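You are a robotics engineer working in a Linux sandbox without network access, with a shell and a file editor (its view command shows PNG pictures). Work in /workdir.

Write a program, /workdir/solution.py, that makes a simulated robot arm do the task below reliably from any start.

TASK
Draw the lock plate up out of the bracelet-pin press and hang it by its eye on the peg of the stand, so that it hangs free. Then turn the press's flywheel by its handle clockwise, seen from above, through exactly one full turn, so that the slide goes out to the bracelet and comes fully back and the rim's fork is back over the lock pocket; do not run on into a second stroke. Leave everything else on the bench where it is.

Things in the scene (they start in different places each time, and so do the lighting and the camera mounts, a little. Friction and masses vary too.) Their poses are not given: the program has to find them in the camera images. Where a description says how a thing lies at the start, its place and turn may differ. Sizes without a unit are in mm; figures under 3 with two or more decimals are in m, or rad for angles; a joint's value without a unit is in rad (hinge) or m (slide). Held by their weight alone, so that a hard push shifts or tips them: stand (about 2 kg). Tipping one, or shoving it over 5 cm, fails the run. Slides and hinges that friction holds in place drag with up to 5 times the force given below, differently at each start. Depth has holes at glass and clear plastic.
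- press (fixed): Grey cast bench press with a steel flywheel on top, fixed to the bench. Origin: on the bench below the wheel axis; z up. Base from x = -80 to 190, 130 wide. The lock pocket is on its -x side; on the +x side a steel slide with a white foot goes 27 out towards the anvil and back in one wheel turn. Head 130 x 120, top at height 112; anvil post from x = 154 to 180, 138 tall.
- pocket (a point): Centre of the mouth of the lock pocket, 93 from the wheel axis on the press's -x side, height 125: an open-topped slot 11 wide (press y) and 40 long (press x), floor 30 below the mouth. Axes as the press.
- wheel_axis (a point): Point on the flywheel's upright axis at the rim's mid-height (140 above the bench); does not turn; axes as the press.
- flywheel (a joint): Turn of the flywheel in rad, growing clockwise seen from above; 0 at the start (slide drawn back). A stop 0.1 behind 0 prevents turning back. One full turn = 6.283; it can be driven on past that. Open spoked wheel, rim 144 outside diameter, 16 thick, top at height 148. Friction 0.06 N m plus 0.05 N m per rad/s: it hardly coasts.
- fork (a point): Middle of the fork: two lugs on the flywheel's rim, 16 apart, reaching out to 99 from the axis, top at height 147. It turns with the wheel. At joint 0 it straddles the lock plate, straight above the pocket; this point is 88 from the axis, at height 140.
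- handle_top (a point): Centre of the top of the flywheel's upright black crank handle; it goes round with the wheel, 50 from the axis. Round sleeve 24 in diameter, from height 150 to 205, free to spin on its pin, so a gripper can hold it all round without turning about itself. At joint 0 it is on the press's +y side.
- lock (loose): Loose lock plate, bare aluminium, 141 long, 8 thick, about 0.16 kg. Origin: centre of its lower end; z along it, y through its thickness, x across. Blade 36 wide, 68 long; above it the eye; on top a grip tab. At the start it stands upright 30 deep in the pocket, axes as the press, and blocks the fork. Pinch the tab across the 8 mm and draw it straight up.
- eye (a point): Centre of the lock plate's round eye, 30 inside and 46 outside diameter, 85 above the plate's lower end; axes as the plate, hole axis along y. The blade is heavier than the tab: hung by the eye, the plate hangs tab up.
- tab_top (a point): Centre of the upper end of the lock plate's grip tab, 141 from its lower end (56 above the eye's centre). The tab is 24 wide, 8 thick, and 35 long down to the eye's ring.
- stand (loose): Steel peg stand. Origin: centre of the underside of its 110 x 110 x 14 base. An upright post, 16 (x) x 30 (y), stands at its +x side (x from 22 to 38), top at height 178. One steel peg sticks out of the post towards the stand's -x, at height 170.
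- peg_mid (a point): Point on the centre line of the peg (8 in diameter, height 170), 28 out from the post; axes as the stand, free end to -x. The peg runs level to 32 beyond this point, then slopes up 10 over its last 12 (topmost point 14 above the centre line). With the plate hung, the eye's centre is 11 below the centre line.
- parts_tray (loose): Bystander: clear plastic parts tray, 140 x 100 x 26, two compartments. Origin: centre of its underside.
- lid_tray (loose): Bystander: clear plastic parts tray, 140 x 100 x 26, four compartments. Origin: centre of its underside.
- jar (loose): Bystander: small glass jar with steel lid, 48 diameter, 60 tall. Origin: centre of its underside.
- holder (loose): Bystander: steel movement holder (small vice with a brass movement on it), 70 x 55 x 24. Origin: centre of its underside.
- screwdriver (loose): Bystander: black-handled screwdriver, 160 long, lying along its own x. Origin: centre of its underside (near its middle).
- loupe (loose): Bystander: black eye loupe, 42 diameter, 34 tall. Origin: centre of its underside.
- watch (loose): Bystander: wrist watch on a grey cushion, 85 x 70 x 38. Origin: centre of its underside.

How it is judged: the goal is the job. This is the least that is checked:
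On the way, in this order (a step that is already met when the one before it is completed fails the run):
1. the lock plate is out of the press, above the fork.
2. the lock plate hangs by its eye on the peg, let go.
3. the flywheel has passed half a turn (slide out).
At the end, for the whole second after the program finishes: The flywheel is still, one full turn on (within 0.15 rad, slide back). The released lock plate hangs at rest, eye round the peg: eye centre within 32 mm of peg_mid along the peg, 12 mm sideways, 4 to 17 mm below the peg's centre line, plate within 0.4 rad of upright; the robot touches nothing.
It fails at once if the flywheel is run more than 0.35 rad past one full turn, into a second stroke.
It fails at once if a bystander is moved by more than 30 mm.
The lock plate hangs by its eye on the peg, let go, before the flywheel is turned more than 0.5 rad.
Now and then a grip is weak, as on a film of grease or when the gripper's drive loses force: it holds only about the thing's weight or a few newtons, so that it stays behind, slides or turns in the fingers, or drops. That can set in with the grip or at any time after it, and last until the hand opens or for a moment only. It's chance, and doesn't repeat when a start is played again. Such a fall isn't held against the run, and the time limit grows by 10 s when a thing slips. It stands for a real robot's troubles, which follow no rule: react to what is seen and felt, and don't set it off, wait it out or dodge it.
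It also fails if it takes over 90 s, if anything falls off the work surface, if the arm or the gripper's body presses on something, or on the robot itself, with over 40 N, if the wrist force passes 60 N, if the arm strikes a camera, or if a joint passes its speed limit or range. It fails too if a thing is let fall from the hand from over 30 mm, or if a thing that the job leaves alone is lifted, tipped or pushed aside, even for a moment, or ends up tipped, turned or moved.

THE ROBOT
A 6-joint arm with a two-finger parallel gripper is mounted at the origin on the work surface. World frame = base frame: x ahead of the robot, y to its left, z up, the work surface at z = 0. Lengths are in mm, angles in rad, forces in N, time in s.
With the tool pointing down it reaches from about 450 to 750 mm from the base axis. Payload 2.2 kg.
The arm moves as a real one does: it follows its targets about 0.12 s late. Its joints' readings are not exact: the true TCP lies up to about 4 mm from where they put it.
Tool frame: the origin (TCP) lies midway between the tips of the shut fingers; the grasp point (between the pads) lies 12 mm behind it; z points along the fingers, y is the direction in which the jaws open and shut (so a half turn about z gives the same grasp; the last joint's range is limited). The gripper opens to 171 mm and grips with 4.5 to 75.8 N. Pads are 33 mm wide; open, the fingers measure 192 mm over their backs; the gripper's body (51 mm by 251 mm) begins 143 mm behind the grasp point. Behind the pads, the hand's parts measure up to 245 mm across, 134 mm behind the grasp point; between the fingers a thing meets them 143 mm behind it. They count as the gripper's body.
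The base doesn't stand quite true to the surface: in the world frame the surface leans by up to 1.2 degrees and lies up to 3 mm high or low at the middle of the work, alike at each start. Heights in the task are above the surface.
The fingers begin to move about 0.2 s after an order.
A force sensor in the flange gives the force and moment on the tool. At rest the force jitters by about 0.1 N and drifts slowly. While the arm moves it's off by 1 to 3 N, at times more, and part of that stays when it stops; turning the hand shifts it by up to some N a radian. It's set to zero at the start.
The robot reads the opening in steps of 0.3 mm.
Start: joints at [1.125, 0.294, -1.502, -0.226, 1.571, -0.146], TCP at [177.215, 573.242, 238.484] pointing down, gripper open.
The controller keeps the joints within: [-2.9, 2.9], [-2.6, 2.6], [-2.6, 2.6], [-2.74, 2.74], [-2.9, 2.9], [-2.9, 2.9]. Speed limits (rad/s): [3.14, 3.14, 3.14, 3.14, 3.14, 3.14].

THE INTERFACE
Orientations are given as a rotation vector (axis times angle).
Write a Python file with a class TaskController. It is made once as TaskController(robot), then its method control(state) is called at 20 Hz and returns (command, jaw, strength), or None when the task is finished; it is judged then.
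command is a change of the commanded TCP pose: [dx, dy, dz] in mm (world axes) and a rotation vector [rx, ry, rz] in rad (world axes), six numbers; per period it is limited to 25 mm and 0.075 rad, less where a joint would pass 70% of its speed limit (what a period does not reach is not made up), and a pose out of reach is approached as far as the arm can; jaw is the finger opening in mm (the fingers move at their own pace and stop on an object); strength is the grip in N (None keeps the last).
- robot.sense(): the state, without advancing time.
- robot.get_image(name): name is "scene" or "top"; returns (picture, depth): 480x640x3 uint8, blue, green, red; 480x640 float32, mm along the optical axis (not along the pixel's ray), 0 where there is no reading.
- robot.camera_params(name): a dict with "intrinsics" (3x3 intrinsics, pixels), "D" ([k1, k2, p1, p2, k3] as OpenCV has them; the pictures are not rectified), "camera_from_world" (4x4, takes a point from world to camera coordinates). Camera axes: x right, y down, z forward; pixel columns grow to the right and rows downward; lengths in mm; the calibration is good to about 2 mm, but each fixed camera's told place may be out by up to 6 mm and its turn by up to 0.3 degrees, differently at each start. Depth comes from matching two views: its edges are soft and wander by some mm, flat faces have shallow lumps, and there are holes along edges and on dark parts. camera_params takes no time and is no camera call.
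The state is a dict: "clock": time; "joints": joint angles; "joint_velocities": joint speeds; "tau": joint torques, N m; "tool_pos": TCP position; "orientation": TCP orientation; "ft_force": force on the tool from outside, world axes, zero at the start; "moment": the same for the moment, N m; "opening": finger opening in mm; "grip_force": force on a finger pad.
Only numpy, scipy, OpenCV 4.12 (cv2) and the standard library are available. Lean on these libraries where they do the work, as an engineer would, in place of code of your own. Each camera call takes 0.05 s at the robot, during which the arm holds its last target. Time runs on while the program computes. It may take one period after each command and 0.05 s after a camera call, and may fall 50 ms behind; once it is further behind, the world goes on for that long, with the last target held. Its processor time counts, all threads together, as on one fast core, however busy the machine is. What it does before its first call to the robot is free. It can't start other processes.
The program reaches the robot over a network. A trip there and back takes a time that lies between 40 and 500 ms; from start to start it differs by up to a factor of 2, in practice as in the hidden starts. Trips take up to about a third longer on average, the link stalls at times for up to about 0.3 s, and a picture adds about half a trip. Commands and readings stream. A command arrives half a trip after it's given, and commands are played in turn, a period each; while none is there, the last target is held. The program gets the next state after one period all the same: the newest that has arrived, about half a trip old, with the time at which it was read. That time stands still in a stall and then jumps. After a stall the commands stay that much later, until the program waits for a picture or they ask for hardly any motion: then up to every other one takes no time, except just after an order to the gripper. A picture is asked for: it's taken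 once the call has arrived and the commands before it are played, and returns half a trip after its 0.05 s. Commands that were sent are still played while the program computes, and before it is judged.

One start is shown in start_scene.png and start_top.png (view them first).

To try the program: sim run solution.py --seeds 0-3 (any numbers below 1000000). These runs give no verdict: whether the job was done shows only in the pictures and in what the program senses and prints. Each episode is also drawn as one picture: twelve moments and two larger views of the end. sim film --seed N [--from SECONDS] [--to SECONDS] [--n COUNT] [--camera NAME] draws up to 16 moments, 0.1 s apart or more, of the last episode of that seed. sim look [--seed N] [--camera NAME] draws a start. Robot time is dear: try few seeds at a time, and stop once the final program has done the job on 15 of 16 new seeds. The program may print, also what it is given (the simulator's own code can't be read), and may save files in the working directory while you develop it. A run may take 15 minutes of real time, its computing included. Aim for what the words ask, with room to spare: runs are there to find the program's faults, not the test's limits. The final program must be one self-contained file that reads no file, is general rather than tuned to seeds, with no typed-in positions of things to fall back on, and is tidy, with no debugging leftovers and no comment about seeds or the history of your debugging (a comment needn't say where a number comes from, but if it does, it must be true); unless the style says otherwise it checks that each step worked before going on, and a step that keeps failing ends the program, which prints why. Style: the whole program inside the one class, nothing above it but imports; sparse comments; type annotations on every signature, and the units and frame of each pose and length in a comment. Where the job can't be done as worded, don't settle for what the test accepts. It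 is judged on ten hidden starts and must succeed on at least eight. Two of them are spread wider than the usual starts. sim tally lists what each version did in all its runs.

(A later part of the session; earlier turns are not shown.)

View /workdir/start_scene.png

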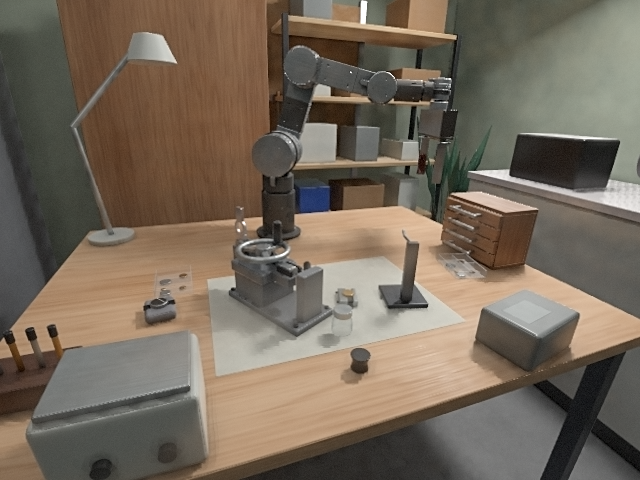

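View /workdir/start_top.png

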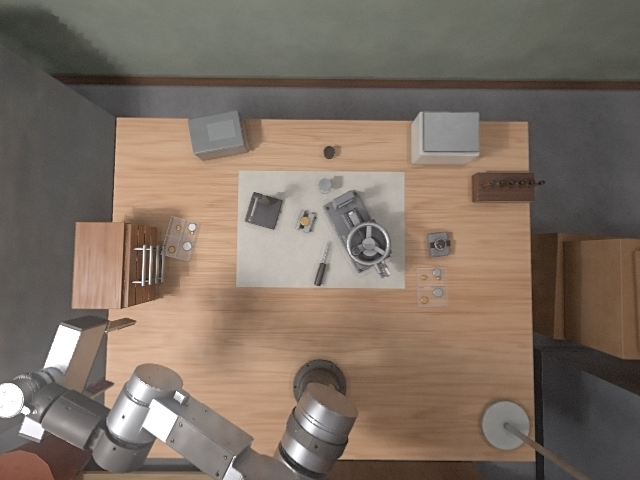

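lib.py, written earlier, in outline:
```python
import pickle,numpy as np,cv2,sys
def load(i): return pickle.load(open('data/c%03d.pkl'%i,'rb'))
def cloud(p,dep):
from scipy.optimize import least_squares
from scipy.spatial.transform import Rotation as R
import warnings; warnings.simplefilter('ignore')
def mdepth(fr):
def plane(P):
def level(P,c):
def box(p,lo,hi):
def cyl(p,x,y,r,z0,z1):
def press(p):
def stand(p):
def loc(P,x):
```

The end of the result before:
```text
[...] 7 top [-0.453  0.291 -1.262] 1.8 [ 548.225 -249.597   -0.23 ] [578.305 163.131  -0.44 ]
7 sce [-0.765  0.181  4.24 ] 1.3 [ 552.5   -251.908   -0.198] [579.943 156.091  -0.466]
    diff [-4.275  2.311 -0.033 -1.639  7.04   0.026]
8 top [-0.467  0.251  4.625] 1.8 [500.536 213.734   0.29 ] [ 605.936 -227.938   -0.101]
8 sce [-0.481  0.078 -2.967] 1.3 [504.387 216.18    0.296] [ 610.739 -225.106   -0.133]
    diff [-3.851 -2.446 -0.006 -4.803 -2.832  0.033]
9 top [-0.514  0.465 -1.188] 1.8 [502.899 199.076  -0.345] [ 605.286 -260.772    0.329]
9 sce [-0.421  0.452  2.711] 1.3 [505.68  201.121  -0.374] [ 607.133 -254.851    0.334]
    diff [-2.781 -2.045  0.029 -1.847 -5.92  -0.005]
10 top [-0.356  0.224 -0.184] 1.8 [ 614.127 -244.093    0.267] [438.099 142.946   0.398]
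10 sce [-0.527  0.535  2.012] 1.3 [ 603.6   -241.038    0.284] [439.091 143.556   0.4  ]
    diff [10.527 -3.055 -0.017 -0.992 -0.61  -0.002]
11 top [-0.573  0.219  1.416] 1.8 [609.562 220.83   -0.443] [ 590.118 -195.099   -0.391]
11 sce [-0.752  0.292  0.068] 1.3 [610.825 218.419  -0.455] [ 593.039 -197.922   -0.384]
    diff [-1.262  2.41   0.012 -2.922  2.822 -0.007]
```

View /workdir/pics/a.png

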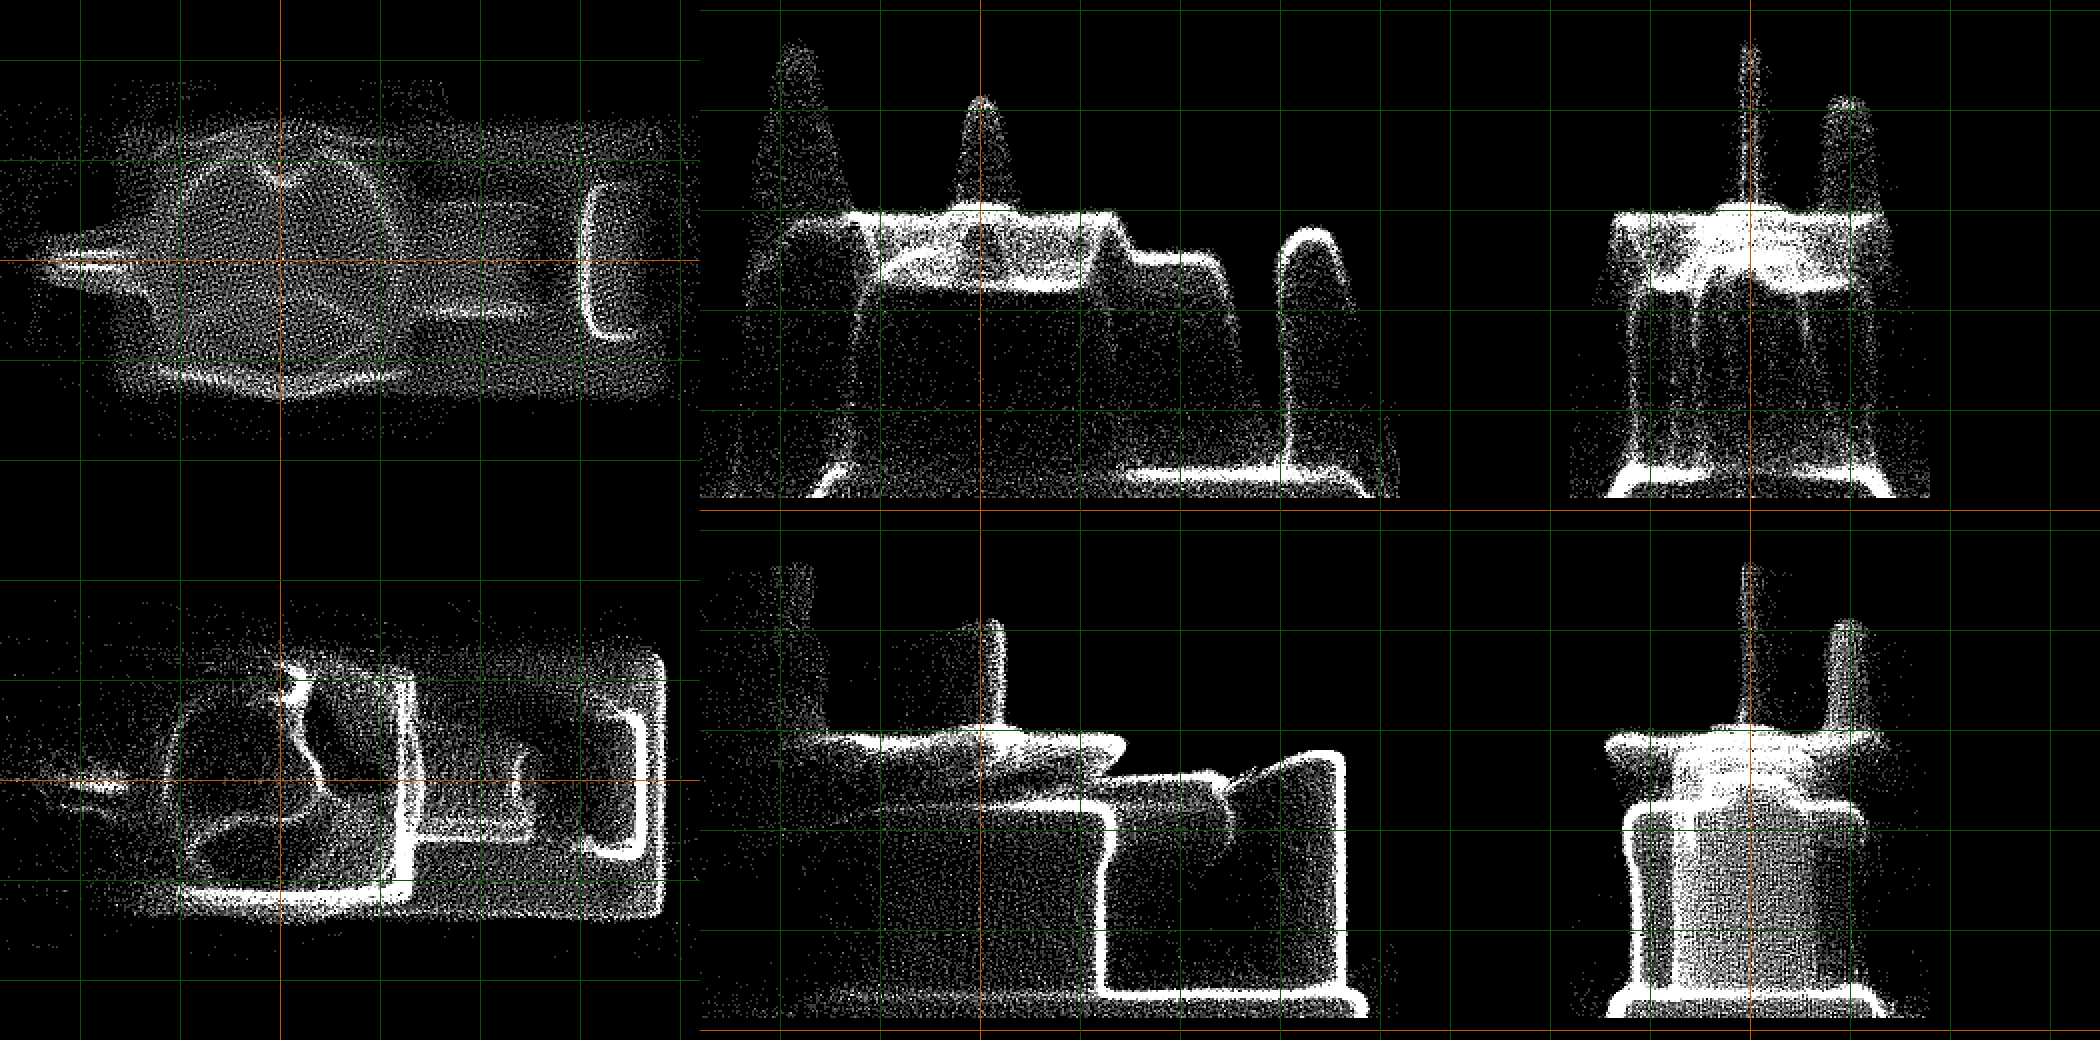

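```bash
cd /workdir; cat > per.py <<'E'
from typing import Any, Callable, Generator, Optional

import cv2
import numpy as np
from scipy.optimize import least_squares
from scipy.spatial.transform import Rotation


class TaskController:
    CELL = 4.0
    AREA = np.array([[150.0, -560.0], [950.0, 560.0]])
    BANDS = ((-8, 7), (7, 30), (95, 158), (158, 250))

    def __init__(self, robot: Any) -> None:
        self.robot = robot
        self.cams = {}
        self.templates = {"press": self._templates(self._press_shape, 208.0), "stand": self._templates(self._stand_shape, 96.0)}

    @staticmethod
    def _extrude(*excess: np.ndarray) -> np.ndarray:
        q = np.array(excess)
        return np.linalg.norm(np.maximum(q, 0), axis=0) + np.minimum(q.max(0), 0)

    def _box(self, p, x0, x1, half_y, z0, z1):
        x, y, z = p.T
        return self._extrude(np.maximum(x0 - x, x - x1), abs(y) - half_y, np.maximum(z0 - z, z - z1))

    def _press_shape(self, p):
        x, y, z = p.T
        r = np.hypot(x, y)
        boxes = ((-80, 190, 65, -50, 18), (-60, 60, 55, -50, 100), (-65, 65, 60, 88, 112), (154, 180, 35, -50, 138),
                 (40, 125, 27, 88, 124), (-118, -50, 14, 88, 125), (-111, -75, 4, 95, 195), (-105, -81, 4, 95, 236))
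        return np.min([self._box(p, *b) for b in boxes] + [z, np.hypot(r - 64, z - 140) - 8, self._extrude(r - 18, z - 152),
                      self._extrude(np.hypot(x, y - 50) - 12, abs(z - 175) - 30)], axis=0)

    def _stand_shape(self, p):
        boxes = ((-55, 55, 55, -50, 14), (22, 38, 15, -50, 178), (-45, 30, 4, 166, 174))
        return np.min([self._box(p, *b) for b in boxes] + [p[:, 2]], axis=0)

    def _templates(self, shape, reach):
        g = np.arange(-reach, reach + 1, self.CELL)
        levels = np.arange(-1.0, 240.0, 6.0)
        p = np.stack(np.meshgrid(g, g, levels, indexing="ij"), -1)
        height = np.where(shape(p.reshape(-1, 3)).reshape(p.shape[:3]) < 0, levels, -1).max(-1)
        near = cv2.dilate((height > 5).astype(np.uint8), np.ones((7, 7))) > 0
        masks = [(near & (height > lo) & (height <= hi)).astype(np.float32) for lo, hi in self.BANDS]
        return [m / m.sum() for m in masks]

    def _search(self, points, name):
        size = ((self.AREA[1] - self.AREA[0]) / self.CELL).astype(int)
        maps = []
        for lo, hi in self.BANDS:
            q = points[(points[:, 2] > lo) & (points[:, 2] <= hi)]
            maps.append((np.histogram2d(q[:, 0], q[:, 1], size, self.AREA.T)[0] > 0).astype(np.float32))
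        masks = self.templates[name]
        mid = len(masks[0]) // 2
        best = (0, None)
        for deg in range(-180, 180, 10):
            turn = cv2.getRotationMatrix2D((mid, mid), deg, 1)
            score = np.prod([cv2.filter2D(m, -1, cv2.warpAffine(t, turn, t.shape), borderType=cv2.BORDER_CONSTANT) for m, t in zip(maps, masks)], axis=0)
            cell = np.unravel_index(score.argmax(), score.shape)
            if score[cell] > best[0]:
                best = (score[cell], np.r_[self.AREA[0] + (np.array(cell) + .5) * self.CELL, np.radians(deg)])
        return best

    def _fit(self, shape, points, guess):
        def dist(x, q): return shape((q - [x[0], x[1], 0]) @ Rotation.from_rotvec([0, 0, x[2]]).as_matrix())
        q = points[np.linalg.norm(points[:, :2] - guess[:2], axis=1) < 220]
        q = q[(dist(guess, q) < 20) & (dist(guess, q + [0, 0, 20]) < q[:, 2] + 19.9)]
        r = least_squares(dist, guess, args=(q,), loss="cauchy", f_scale=3, x_scale=[1, 1, .01], xtol=1e-4, ftol=1e-5)
        return r.x, np.mean(abs(r.fun[q[:, 2] > 30]) < 5), (q[:, 2] > 30).sum()
E
cat > v.py <<'E'
from lib import *
import per,time
t=per.TaskController(None)
def proj(p,W):
    T=p['camera_from_world'];return cv2.projectPoints(W@T[:3,:3].T+T[:3,3],np.zeros(3),np.zeros(3),p['intrinsics'],p['D'])[0][:,0]
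tiles=[]
for i in range(12):
  d=load(i);P={};cs={}
  for n in('top','scene'):
    dep=mdepth(d[n]);C=cloud(d[n+'_p'],dep);Q=C[dep>0];c,s=plane(Q);P[n]=level(Q,c);cs[n]=c
  t0=time.process_time()
  for o,sh in(('press',t._press_shape),('stand',t._stand_shape)):
    s,g=t._search(np.vstack(list(P.values())),o)
    f=[t._fit(sh,P[n],g) for n in P]
    print(i,o,round(s,2),g,f[0][0],'diff',f[0][0]-f[1][0],np.round([f[0][1:],f[1][1:]],2).ravel())
  print(time.process_time()-t0)
  for n,(x,*_) in zip(P,f):
    c=cs[n];nn=np.array([-c[0],-c[1],1]);M=R.from_rotvec(np.cross([0,0,1],nn)).as_matrix()
    W=lambda L:(np.array(L,float)@R.from_rotvec([0,0,x[2]]).as_matrix().T+[x[0]-550,x[1],0])@M.T+[550,0,c[2]]
    h,k=(30,5) if n=='top' else (50,3)
    u=proj(d[n+'_p'],W([[0,0,85]]))[0].astype(int)-h
    im=cv2.resize(d[n][0][0][u[1]:u[1]+2*h,u[0]:u[0]+2*h],None,fx=k,fy=k,interpolation=2)
    for q in proj(d[n+'_p'],W([[55,55,14],[55,-55,14],[-55,-55,14],[-55,55,14],[38,15,178],[38,-15,178],[22,0,170],[-38,0,170],[-50,0,180]])):
        cv2.circle(im,tuple(((q-u+.5)*k).astype(int)),2,(0,0,255),-1)
    tiles.append(im)
cv2.imwrite('pics/a.png',np.vstack([np.hstack(tiles[i:i+6]) for i in range(0,24,6)]))
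for i in range(4):print(load(i)['st']['tool_pos'],load(i)['st']['joints'])
E
python3 v.py
```

View /workdir/pics/a.png

```text
0 press 0.36 [436.    294.     -0.524] [438.708 295.609  -0.478] diff [ 7.468  4.349 -0.   ] [   0.75 2575.      0.88 2297.  ]
Traceback (most recent call last):
  File "/workdir/v.py", line 14, in <module>
    f=[t._fit(sh,P[n],g) for n in P]
       ~~~~~~^^^^^^^^^^^
  File "/workdir/per.py", line 68, in _fit
    q = points[np.linalg.norm(points[:, :2] - guess[:2], axis=1) < 220]
                                              ~~~~~^^^^
TypeError: 'NoneType' object is not subscriptable
```

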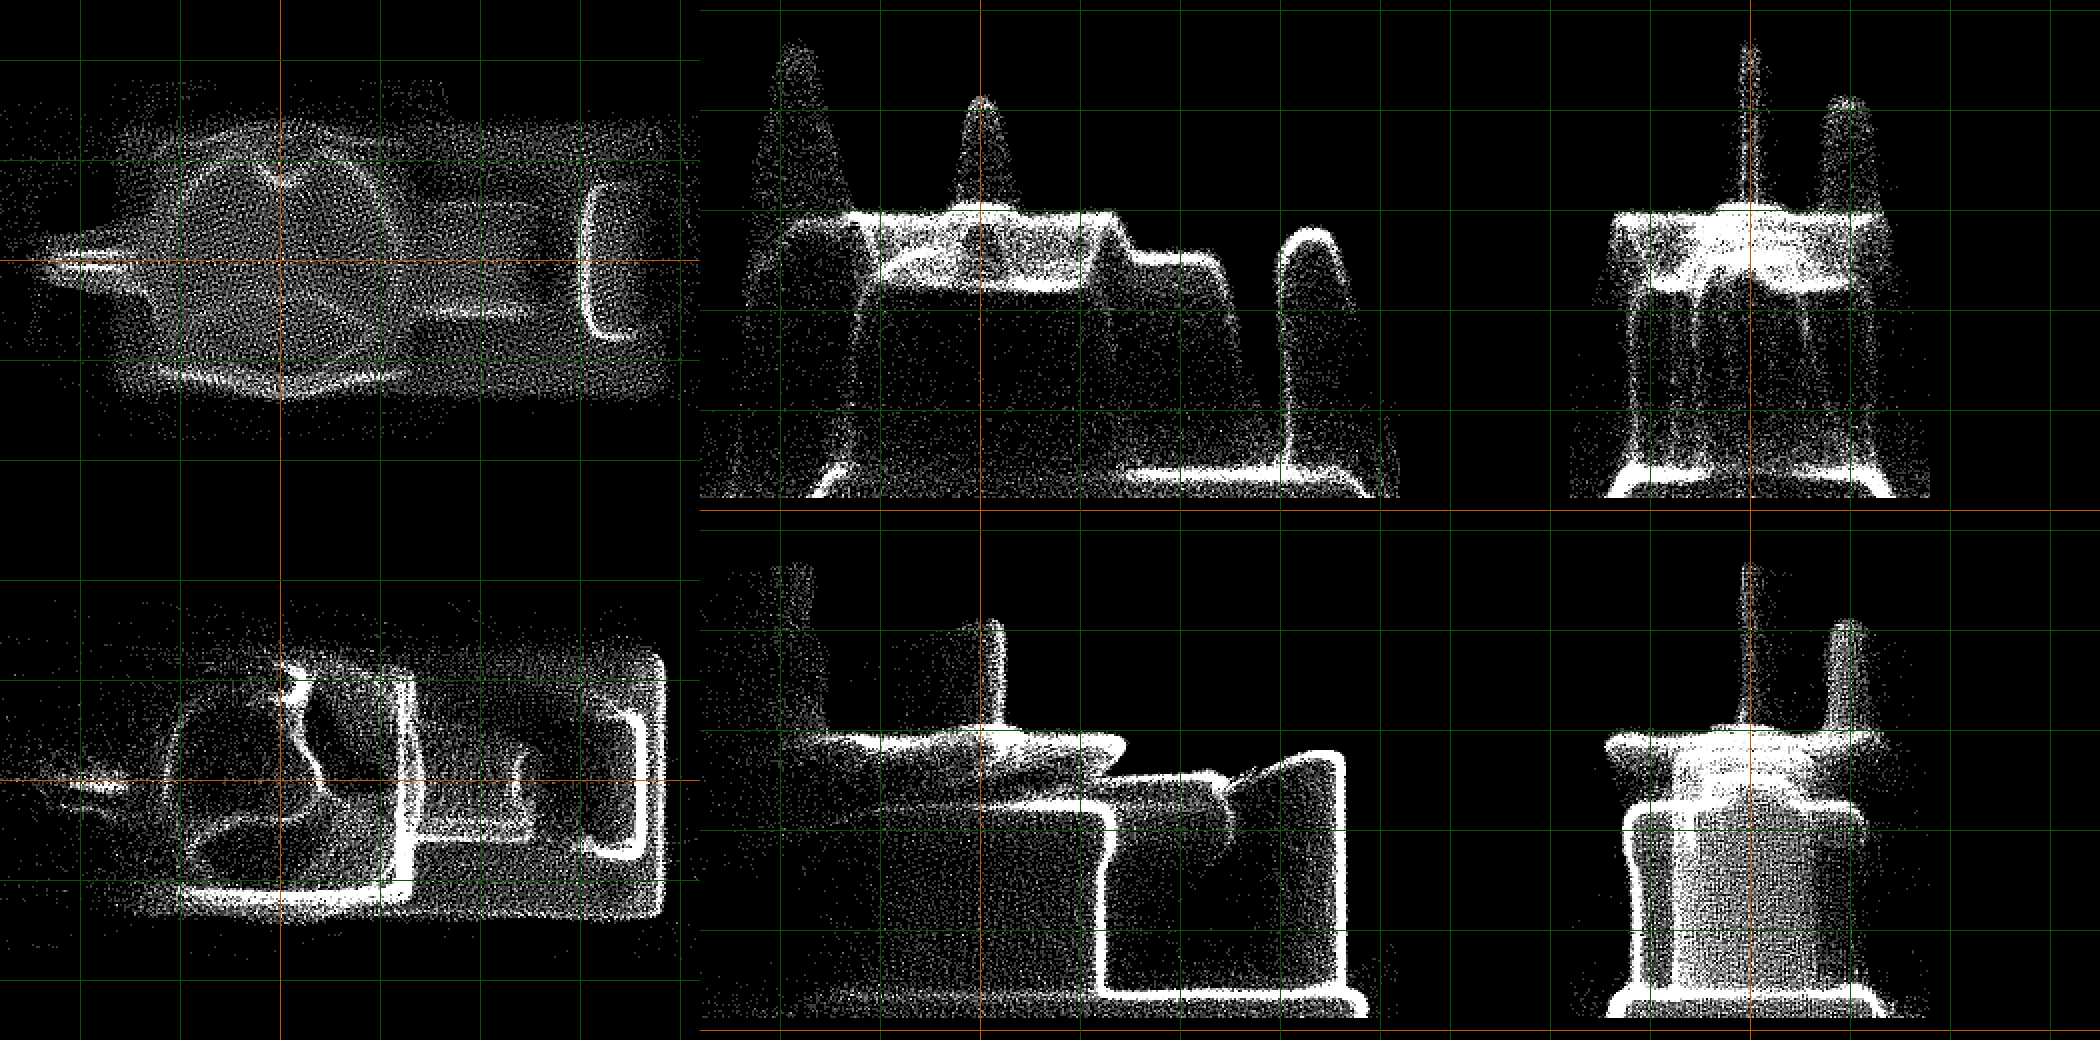

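```bash
cd /workdir; sed -i 's/(95, 158), (158, 250)/(95, 190), (156, 250)/' per.py; python3 v.py
```

View /workdir/pics/a.png

```text
0 press 0.37 [436.    294.     -0.524] [438.708 295.609  -0.478] diff [ 7.468  4.349 -0.   ] [   0.75 2575.      0.88 2297.  ]
0 stand 0.36 [532. -94.   0.] [538.067 -96.645   0.228] diff [ 8.322  0.228 -0.001] [  0.76  92.     0.96 629.  ]
1.198751472
1 press 0.39 [ 452.    -154.       0.524] [ 447.927 -151.265    0.447] diff [-2.813  8.595 -0.003] [   0.73 2374.      0.88 4278.  ]
1 stand 0.31 [596.    202.     -0.175] [590.605 204.304  -0.116] diff [-1.771  9.983 -0.041] [  0.77 126.     0.93 571.  ]
1.2117008489999996
2 press 0.3 [632.    150.     -0.349] [628.392 151.867  -0.419] diff [ 0.692 -0.221 -0.004] [   0.72 2328.      0.9  4033.  ]
2 stand 0.46 [ 580.    -250.      -0.349] [ 578.137 -249.641   -0.331] diff [-1.733  0.552  0.007] [  0.81 159.     0.96 855.  ]
1.272531582
3 press 0.29 [504.    310.     -0.349] [503.198 310.469  -0.385] diff [ 9.019 -2.679  0.019] [   0.74 2523.      0.89 2799.  ]
3 stand 0.39 [548.    -90.     -0.524] [550.82  -93.434  -0.447] diff [10.996 -1.276 -0.003] [  0.69 123.     0.94 584.  ]
1.294134519
4 press 0.33 [436.    266.      0.349] [439.801 263.875   0.387] diff [ 2.642 -3.477  0.002] [   0.74 2430.      0.89 3103.  ]
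4 stand 0.61 [ 536. -158.    0.] [ 534.541 -157.178   -0.025] diff [ 2.169 -5.202 -0.009] [  0.76 118.     0.96 607.  ]
1.2772020699999995
5 press 0.33 [ 536.    -102.      -0.349] [ 536.873 -103.986   -0.278] diff [ 1.764 -3.58   0.002] [   0.73 2352.      0.89 3844.  ]
5 stand 0.31 [556.    158.      0.349] [556.739 155.765   0.317] diff [ 2.937 -2.21  -0.041] [  0.8  125.     0.92 495.  ]
1.306407964
6 press 0.31 [516.    194.     -0.175] [511.922 195.458  -0.122] diff [-4.681 -0.23  -0.006] [   0.72 2427.      0.88 3553.  ]
6 stand 0.47 [ 628.    -130.      -0.175] [ 626.207 -129.661   -0.174] diff [-2.813 -3.039 -0.006] [  0.72 127.     0.95 784.  ]
1.3236746250000007
7 press 0.31 [ 552.    -250.      -0.175] [ 548.511 -248.485   -0.226] diff [-4.03   4.196 -0.012] [   0.72 2450.      0.91 5017.  ]
7 stand 0.39 [580.    162.     -0.524] [578.256 163.038  -0.434] diff [-1.821  6.78   0.035] [  0.71 101.     0.92 530.  ]
1.3057926129999995
8 press 0.32 [504.    214.      0.349] [500.199 212.919   0.292] diff [-5.024 -1.927  0.001] [   0.73 2462.      0.89 3674.  ]
8 stand 0.5 [ 608.    -226.      -0.175] [ 606.204 -226.849   -0.137] diff [-4.663 -1.809 -0.007] [  0.79 165.     0.95 795.  ]
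1.281820646
9 press 0.41 [504.    198.     -0.349] [502.537 198.007  -0.348] diff [-3.241 -1.782 -0.   ] [   0.72 2321.      0.89 3060.  ]
9 stand 0.55 [ 604.    -258.       0.175] [ 605.464 -260.433    0.339] diff [-1.805 -5.293  0.003] [  0.78 140.     0.93 942.  ]
1.293739598000002
10 press 0.47 [ 612.    -238.       0.349] [ 614.639 -242.798    0.27 ] diff [10.507 -1.046 -0.009] [   0.73 2381.      0.89 6312.  ]
10 stand 0.37 [436.    138.      0.349] [439.026 140.518   0.423] diff [-0.019 -1.913 -0.01 ] [  0.71  93.     0.79 387.  ]
1.6971732919999987
11 press 0.3 [612.    222.     -0.524] [609.629 221.321  -0.466] diff [-1.549  3.232  0.001] [   0.75 2398.      0.9  3999.  ]
11 stand 0.55 [ 592.    -198.      -0.349] [ 591.983 -194.237   -0.368] diff [-1.18   3.574  0.012] [  0.76 119.     0.94 848.  ]
1.2417673629999975
[174.4   567.569 227.657] [ 1.125  0.302 -1.512 -0.22   1.571 -0.146]
[174.397 567.569 227.653] [ 1.125  0.302 -1.512 -0.22   1.571 -0.146]
[174.395 567.568 227.652] [ 1.125  0.302 -1.512 -0.22   1.571 -0.146]
[174.395 567.569 227.653] [ 1.125  0.302 -1.512 -0.22   1.571 -0.146]
```

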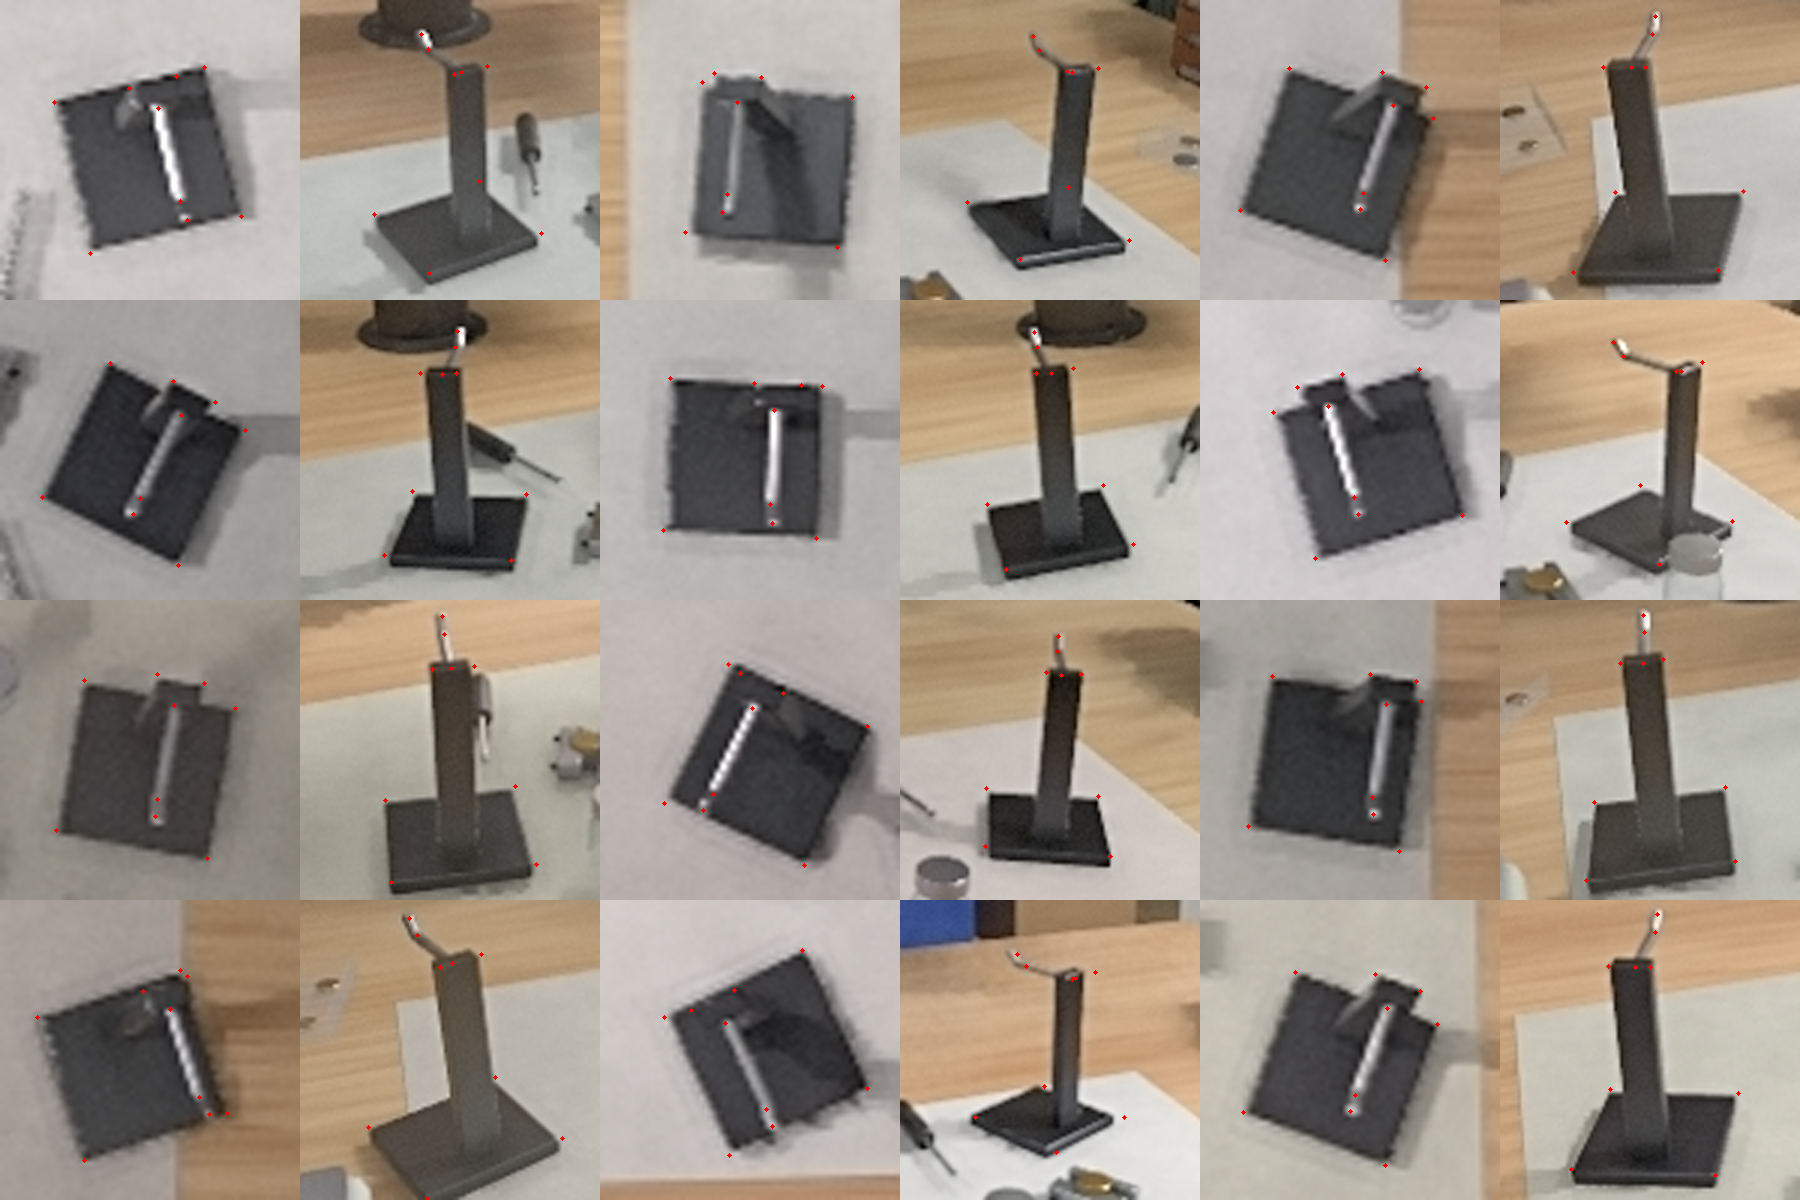

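```bash
cd /workdir; cat > solution.py <<'E'
from typing import Any, Callable, Generator, Optional

import cv2
import numpy as np
from scipy.optimize import least_squares
from scipy.spatial.transform import Rotation


class TaskController:
    DT = 0.05
    CELL = 4.0
    AREA = np.array([[150.0, -560.0], [950.0, 560.0]])
    BANDS = ((-8, 7), (7, 30), (95, 190), (156, 250))
    DOWN = np.diag([1.0, -1.0, -1.0, 1.0])

    def __init__(self, robot: Any) -> None:
        self.robot = robot
        self.press_masks = self._height_masks(self._press_shape, 208.0)
        self.stand_masks = self._height_masks(self._stand_shape, 96.0)
        self.cameras = {}
        self.bench = np.eye(4)
        self.jaw, self.strength = 171.0, 20.0
        self.script = self._job()

    def control(self, state: dict) -> Optional[tuple]:
        self.state = state
        try:
            return next(self.script), self.jaw, self.strength
        except StopIteration:
            print("Done")
        except RuntimeError as reason:
            print(f"Stopped: {reason}.")
        return None

    def log(self, *a): pass

    def _job(self):
        self._survey()
        yield from self._wait(0.2)
        self.target = self._tool()
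        self.jaw = 50.0
        grasp = self.press @ self._pose([-93, 0, 211]) @ self.DOWN
        yield from self._move(self._pose([0, 0, 60]) @ self.target)
        yield from self._move(self._pose([0, 0, 70]) @ grasp, 400, swing=True)
        yield from self._reach(self._pose([0, 0, 40]) @ grasp)
        self._look("scene", 1)
        yield from self._reach(grasp, 80)
        yield from self._grip(50.0)
        hold = np.linalg.inv(self._tool()) @ self.press @ self._pose([-93, 0, 180])
        self.log("hold", hold[:3, 3], self.state["opening"])
        hold[1, 3] = 0
        yield from self._move(self._pose([0, 0, 65]) @ self.target, 60)
        yield from self._move(self._pose([0, 0, 60]) @ self.target)
        side = min((-np.pi / 2, np.pi / 2), key=lambda a: abs(self._yaw(self.stand) + a - np.arctan2(self.stand[1, 3], self.stand[0, 3])))
        at = lambda x, z: self.stand @ self._pose([x, 0, z], [0, 0, side]) @ np.linalg.inv(hold)
        yield from self._move(at(-80, 305), 300, swing=True)
        yield from self._reach(at(-80, 230))
        self.log("look")
        seen, score = self._find_plate(self._look("scene", 2), self.stand_seen @ self._pose([-80, 0, 230], [0, 0, side]), 22)
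        hold = np.linalg.inv(self._tool()) @ self.stand @ np.linalg.inv(self.stand_seen) @ seen
        self.log("hold", hold, score)
        if score < .7: raise RuntimeError("plate")
        yield from self._reach(at(-70, 178))
        self.log("thread")
        yield from self._move(at(-42, 176), 40)
        yield from self._move(at(-6, 168), 50)
        yield from self._wait(0.3)
        self._look("scene", 2)
        yield from self._wait(0.1)
        zero = self._force()
        for _ in range(36):
            yield self._step(self._pose([0, 0, -0.5]) @ self.target)
            if (self._force() - zero)[2] > 2.5:
                break
        self.log("touch", (np.linalg.inv(self.stand) @ self._tool() @ hold)[:3, 3])
        self.jaw = 36
        yield from self._wait(0.8)
        yield from self._move(self._pose([0, 0, 80]) @ self.target, 150)
        self.jaw = 60
        grasp = self.press @ self._pose([0, 50, 172]) @ self.DOWN
        yield from self._move(self._pose([0, 0, 90]) @ grasp, 300, swing=True)
        self._look("scene", 2); self._look("top", 2)
        yield from self._reach(self._pose([0, 0, 50]) @ grasp)
        yield from self._reach(grasp, 80)
        yield from self._grip(40.0)
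        self.log("crank", (np.linalg.inv(self.press) @ self._tool())[:3, 3], self.state["opening"])
        start = self.target.copy()
        for s in self._ramp(2 * np.pi, 0.9, 1.5):
            a = 2 * np.pi * s
            yield self._step(self._pose(self.press[:3, :3] @ [50 * np.sin(a), 50 * np.cos(a) - 50, 0]) @ start)
            if np.linalg.norm(self._force()) > 40: raise RuntimeError("force")
        yield from self._wait(0.5)
        self.log("cranked", (np.linalg.inv(self.press) @ self._tool())[:3, 3], self.state["opening"])
        self.jaw = 60
        yield from self._wait(0.8)
        yield from self._move(self._pose([0, 0, 80]) @ self.target, 150)
        self._look("scene", 2); self._look("top", 2)

    # Motion

    def _tool(self):
        return np.linalg.inv(self.bench) @ self._pose(self.state["tool_pos"], self.state["orientation"])

    def _force(self):
        return self.state["ft_force"] @ self.bench[:3, :3]

    def _step(self, pose):
        shift, turn = self._gap(self.target, pose)
        self.target = pose
        return np.r_[self.bench[:3, :3] @ shift, self.bench[:3, :3] @ turn]

    def _wait(self, seconds):
        end = self.state["clock"] + seconds
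        while self.state["clock"] < end:
            yield np.zeros(6)

    def _ramp(self, length, speed, accel):
        speed = min(speed, np.sqrt(length * accel) + 1e-6)
        cruise = np.ones(int(length / speed / self.DT) + 1)
        rate = np.convolve(cruise, np.hanning(int(speed / accel / self.DT) + 3)[1:-1])
        return np.cumsum(rate) / rate.sum()

    def _move(self, goal, speed=200.0, swing=False):
        start = self.target
        bearing = np.arctan2(goal[1, 3], goal[0, 3]) - np.arctan2(start[1, 3], start[0, 3]) if swing else 0.0
        shift, turn = self._gap(start, self._pose([0, 0, 0], [0, 0, -bearing]) @ goal)
        whole = self._gap(start, goal)
        length = max(np.linalg.norm(whole[0]), np.linalg.norm(whole[1]) * speed / 1.1)
        for s in self._ramp(length, speed, 600.0):
            pose = self._pose(start[:3, 3] + s * shift, s * turn)
            pose[:3, :3] = pose[:3, :3] @ start[:3, :3]
            yield self._step(self._pose([0, 0, 0], [0, 0, s * bearing]) @ pose)

    def _reach(self, goal, speed=200.0):
        for _ in range(3):
            yield from self._move(goal, speed)
            yield from self._wait(0.6)
            self.target = self._tool()
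            shift, turn = self._gap(self.target, goal)
            self.log("reach", shift, turn)
            if np.linalg.norm(shift) < 1.5 and np.linalg.norm(turn) < 0.01:
                return
        raise RuntimeError("reach")

    def _grip(self, strength):
        zero = self._force()
        self.jaw, self.strength = 0.0, 8.0
        self.log("grip")
        for k in range(70):
            if k == 50: self.strength = strength
            axis = self.target[:3, 1]
            push = (self._force() - zero) @ axis
            yield self._step(self._pose(axis * np.clip(0.03 * push, -.4, .4)) @ self.target)

    # Geometry

    @staticmethod
    def _pose(position, turn=(0, 0, 0)):
        pose = np.eye(4)
        pose[:3, :3], pose[:3, 3] = Rotation.from_rotvec(np.array(turn, float)).as_matrix(), position
        return pose

    @staticmethod
    def _gap(a, b):
        return b[:3, 3] - a[:3, 3], Rotation.from_matrix(b[:3, :3] @ a[:3, :3].T).as_rotvec()

    @staticmethod
    def _yaw(pose):
        return np.arctan2(pose[1, 0], pose[0, 0])

    @staticmethod
    def _local(pose, points):
        return (points - pose[:3, 3]) @ pose[:3, :3]

    def _flat(self, x):
        return self._pose([x[0], x[1], 0], [0, 0, x[2]])

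    @staticmethod
    def _solid(*excess: np.ndarray) -> np.ndarray:
        q = np.array(excess)
        return np.linalg.norm(np.maximum(q, 0), axis=0) + np.minimum(q.max(0), 0)

    def _box(self, p, x0, x1, half_y, z0, z1):
        x, y, z = p.T
        return self._solid(np.maximum(x0 - x, x - x1), abs(y) - half_y, np.maximum(z0 - z, z - z1))

    def _press_shape(self, p):
        x, y, z = p.T
        r = np.hypot(x, y)
        boxes = ((-80, 190, 65, -50, 18), (-60, 60, 55, -50, 100), (-65, 65, 60, 88, 112), (154, 180, 35, -50, 138),
                 (40, 125, 27, 88, 124), (-118, -50, 14, 88, 125), (-111, -75, 4, 95, 195), (-105, -81, 4, 95, 236))
        return np.min([self._box(p, *b) for b in boxes] + [np.hypot(r - 64, z - 140) - 8, self._solid(r - 18, z - 152),
                      self._solid(np.hypot(x, y - 50) - 12, abs(z - 175) - 30)], axis=0)

    def _stand_shape(self, p):
        boxes = ((-55, 55, 55, -50, 14), (22, 38, 15, -50, 178), (-45, 30, 4, 166, 174))
        return np.min([self._box(p, *b) for b in boxes], axis=0)

    def _plate_outline(self, x, z):
        r = np.hypot(x, z)
        body = np.min([r - 23, self._solid(abs(x) - 18, abs(z + 51) - 34), self._solid(abs(x) - 12, abs(z - 36) - 20)], axis=0)
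        return np.maximum(body, 15 - r)

    # Vision

    def _depth(self, name, count):
        frames = np.array([self.robot.get_image(name)[1] for _ in range(count)]).reshape(count, -1)
        valid = (frames > 0).sum(0)
        return np.where(valid > count // 2, frames.sum(0) / np.maximum(valid, 1), 0)

    def _cloud(self, name, depth):
        origin, rays = self.cameras[name]
        return origin + rays[depth > 0] * depth[depth > 0, None]

    def _look(self, name, count):
        return self._cloud(name, self._depth(name, count))

    def _level(self, name, depth):
        params = self.robot.camera_params(name)
        pixels = np.mgrid[:480, :640][::-1].reshape(2, -1).T.astype(float)
        rays = cv2.undistortPoints(pixels[:, None].copy(), np.array(params["intrinsics"]), np.array(params["D"]))[:, 0]
        camera = np.linalg.inv(params["camera_from_world"])
        rays = np.c_[rays, np.ones(len(rays))] @ camera[:3, :3].T
        middle = self.AREA.mean(0)
        p = (camera[:3, 3] + rays * depth[:, None])[::3] - [*middle, 0]
        p = p[(abs(p) < [300, 450, 35]).all(1)]
        terms = np.c_[p[:, :2], np.ones(len(p))]
        plane = np.zeros(3)
        for margin in (35, 12, 6, 4, 4):
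            near = abs(terms @ plane - p[:, 2]) < margin
            plane = np.linalg.lstsq(terms[near], p[near, 2], rcond=None)[0]
        bench = self._bench_pose(plane)
        self.cameras[name] = self._local(bench, camera[:3, 3]), rays @ bench[:3, :3]
        return plane

    def _bench_pose(self, plane):
        middle = self.AREA.mean(0)
        return self._pose([*middle, plane[2]], [plane[1], -plane[0], 0]) @ self._pose([*-middle, 0])

    def _survey(self):
        depths = {name: self._depth(name, 3) for name in ("top", "scene")}
        self.bench = self._bench_pose(np.mean([self._level(*item) for item in depths.items()], axis=0))
        clouds = {name: self._cloud(name, depth) for name, depth in depths.items()}
        self.press, self.press_seen = self._locate("press", self._press_shape, self.press_masks, clouds)
        self.stand, self.stand_seen = self._locate("stand", self._stand_shape, self.stand_masks, clouds)

    def _locate(self, label, shape, masks, clouds):
        guess = self._search(np.vstack(list(clouds.values())), masks)
        top, _ = self._fit(shape, "top", clouds["top"], guess)
        scene, share = self._fit(shape, "scene", clouds["scene"], top)
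        self.log(label, top, top - scene, share)
        if share < 0.6 or np.linalg.norm(top[:2] - scene[:2]) > 30:
            raise RuntimeError(f"the {label} was not found")
        mean = (top + scene) / 2
        return self._flat(mean), self._flat(scene)

    def _height_masks(self, shape, reach):
        g = np.arange(-reach, reach + 1, self.CELL)
        levels = np.arange(-1.0, 240.0, 6.0)
        p = np.stack(np.meshgrid(g, g, levels, indexing="ij"), -1)
        height = np.where(shape(p.reshape(-1, 3)).reshape(p.shape[:3]) < 0, levels, -1).max(-1)
        near = cv2.dilate((height > 5).astype(np.uint8), np.ones((7, 7))) > 0
        masks = [(near & (height > lo) & (height <= hi)).astype(np.float32) for lo, hi in self.BANDS]
        return [m / m.sum() for m in masks]

    def _search(self, points, masks):
        size = ((self.AREA[1] - self.AREA[0]) / self.CELL).astype(int)
        maps = []
        for lo, hi in self.BANDS:
            q = points[(points[:, 2] > lo) & (points[:, 2] <= hi)]
            maps.append((np.histogram2d(q[:, 0], q[:, 1], size, self.AREA.T)[0] > 0).astype(np.float32))
        mid = len(masks[0]) // 2
        best = (-1, None)
        for deg in range(-180, 180, 10):
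            turn = cv2.getRotationMatrix2D((mid, mid), deg, 1)
            score = np.prod([cv2.filter2D(m, -1, cv2.warpAffine(t, turn, t.shape), borderType=cv2.BORDER_CONSTANT) for m, t in zip(maps, masks)], axis=0)
            cell = np.unravel_index(score.argmax(), score.shape)
            if score[cell] > best[0]:
                best = (score[cell], np.r_[self.AREA[0] + (np.array(cell) + .5) * self.CELL, np.radians(deg)])
        return best[1]

    def _fit(self, shape, name, points, guess):
        p = points[np.linalg.norm(points[:, :2] - guess[:2], axis=1) < 230]
        p = p[shape(self._local(self._flat(guess), p)) < 25]
        p = p[::len(p) // 3000 + 1]
        sight = self.cameras[name][0] - p
        both = np.vstack([p, p + 10 * sight / np.linalg.norm(sight, axis=1, keepdims=True)])

        def misfit(x):
            surface, air = shape(self._local(self._flat(x), both)).reshape(2, -1)
            return np.r_[np.minimum(surface, p[:, 2]), np.minimum(air, 0)]

        starts = [guess + [dx, dy, 0] for dx in range(-12, 13, 6) for dy in range(-12, 13, 6)]
        start = min(starts, key=lambda x: np.log1p((misfit(x) / 3) ** 2).sum())
        fit = least_squares(misfit, start, loss="cauchy", f_scale=3, x_scale=[1, 1, .01], ftol=1e-6, max_nfev=30)
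        return fit.x, np.mean(abs(fit.fun[:len(p)][p[:, 2] > 30]) < 5)

    def _find_plate(self, cloud, guess, top):
        origin = self._local(guess, self.cameras["scene"][0])
        p = self._local(guess, cloud)
        front = p[:, 1] * np.sign(origin[1])
        face = (abs(front) < 20) & (np.hypot(p[:, 0], p[:, 2]) < 110) & (p[:, 2] < -15) & (cloud[:, 2] > 30)
        if face.sum() < 30:
            return guess, 0.0
        level = np.percentile(front[face], 60)
        y = (level - 4) * np.sign(origin[1])
        hit = origin + (p - origin) * ((y - origin[1]) / (p[:, 1] - origin[1]))[:, None]
        label = np.select([abs(front - level) < 12, front < level - 25], [1.0, -1.0])
        use = (label != 0) & (abs(hit[:, 0]) < 80) & (hit[:, 2] > -125) & (hit[:, 2] < top) & ((label < 0) | (cloud[:, 2] > 30))
        hit, label = hit[use], label[use]

        def misfit(x):
            q = self._local(self._pose([x[0], y, x[1]], [0, x[2], 0]), hit)
            return label + np.tanh(self._plate_outline(q[:, 0], q[:, 2]) / 3)

        starts = [[dx - 40 * np.sin(a), dz, a] for dx in (-8, 0, 8) for dz in (-20, -10, 0) for a in np.arange(-.6, .61, .2)]
        fit = least_squares(misfit, min(starts, key=lambda x: (misfit(x) ** 2).sum()), x_scale=[1, 1, .02], max_nfev=20)
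        covered = fit.fun - label < 0
        score = (covered & (label > 0)).sum() / max((covered | (label > 0)).sum(), 1)
        self.log("plate", fit.x, y, score, covered.sum())
        return guess @ self._pose([fit.x[0], y, fit.x[1]], [0, fit.x[2], 0]), score
E
cat > devtail.py <<'E'


import pickle as _pk, os as _os, traceback as _tb
np.set_printoptions(suppress=True, precision=2, linewidth=170)
class _Rec:
    def __init__(s, r): s.r=r; s.im=[]
    def get_image(s, n):
        x=s.r.get_image(n); s.im.append((n,s.r.sense()['clock'],x)); return x
    def __getattr__(s,k): return getattr(s.r,k)
_Base=TaskController
class TaskController(_Base):
    def __init__(s, r):
        s.rec=[]; s.ev=[]; super().__init__(_Rec(r))
    def log(s,*a):
        print('%.2f'%s.state['clock'],*[round(float(x),3) if isinstance(x,float) else x for x in a]); s.ev.append((s.state['clock'],a))
    def control(s, st):
        try: o=super().control(st)
        except Exception: print(_tb.format_exc()); o=None
        s.rec.append((st,o))
        if o is None or (st['clock']>88 and not hasattr(s,'dumped')):
            s.dumped=1
            k=len(_os.listdir('/workdir/logs')); print('LOG',k)
            _pk.dump(dict(rec=s.rec,ev=s.ev,im=s.robot.im,par={n:s.robot.camera_params(n) for n in('top','scene')},
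               **{a:getattr(s,a,None) for a in('bench','press','stand','stand_seen','press_seen')}),open('/workdir/logs/%03d.pkl'%k,'wb'))
        return o
E
mkdir -p logs; cat > off.py <<'E'
from lib import *
import solution,time
class Rb:
    def __init__(s,d):s.d=d;s.k=0
    def get_image(s,n):s.k+=1;return s.d[n][s.k%3]
    def camera_params(s,n):return s.d[n+'_p']
t=solution.TaskController(None);t.log=print
for i in range(12):
    t.robot=Rb(load(i));t0=time.process_time();t._survey();print(i,time.process_time()-t0)
E
OPENBLAS_NUM_THREADS=1 python3 off.py
```

```text
press [438.676 295.632  -0.478] [7.322 4.166 0.001] 0.8759757155247181
stand [538.131 -96.675   0.228] [ 8.395  0.332 -0.004] 0.9554848966613673
0 1.0013404220000002
press [ 448.141 -151.135    0.446] [-2.624  8.713 -0.004] 0.8824352694191743
stand [590.556 204.467  -0.116] [-1.778 10.189 -0.041] 0.9111111111111111
1 0.9820470850000003
press [628.593 151.921  -0.422] [ 0.819 -0.315 -0.006] 0.8961424332344213
stand [ 578.208 -249.709   -0.327] [-1.747  0.332  0.013] 0.9533799533799534
2 1.018308984
press [504.091 312.367  -0.406] [ 9.99  -0.725 -0.   ] 0.8846975088967971
stand [550.975 -93.569  -0.448] [10.964 -1.992  0.004] 0.9355932203389831
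3 1.0830617239999998
press [440.146 263.778   0.386] [ 3.018 -3.635  0.001] 0.8890322580645161
stand [ 534.087 -156.961   -0.043] [ 1.758 -4.904 -0.029] 0.9495114006514658
4 1.042855651
press [ 536.92  -104.492   -0.275] [ 1.913 -3.787  0.002] 0.8893219017926735
stand [556.812 156.      0.322] [ 3.02  -1.981 -0.037] 0.9067460317460317
5 1.072384854
press [512.029 195.986  -0.123] [-4.566  0.192 -0.008] 0.8752079866888519
stand [ 625.957 -129.986   -0.181] [-2.991 -3.269 -0.016] 0.9367088607594937
6 1.0095396170000006
press [ 548.603 -248.68    -0.227] [-3.928  4.045 -0.015] 0.9064362336114422
stand [578.205 163.11   -0.433] [-1.924  6.694  0.034] 0.9176029962546817
7 1.016320681999999
press [500.462 213.275   0.294] [-4.659 -1.633  0.003] 0.8842705786471068
stand [ 606.225 -226.936   -0.138] [-4.79  -3.165 -0.013] 0.946969696969697
8 0.9724726389999994
press [502.821 198.038  -0.349] [-2.839 -1.42  -0.005] 0.8928104575163399
stand [ 605.62  -260.477    0.337] [-1.705 -5.185 -0.004] 0.9031578947368422
9 0.9921482829999988
press [ 614.812 -242.856    0.272] [10.65  -1.126 -0.007] 0.8756313131313131
stand [439.383 140.677   0.436] [12.951  3.293  0.002] 0.949238578680203
10 0.9798154140000008
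press [609.96  221.753  -0.472] [-1.152  3.803 -0.008] 0.9
stand [ 591.804 -194.405   -0.373] [-1.37   3.38   0.006] 0.9317647058823529
11 0.978056832
```

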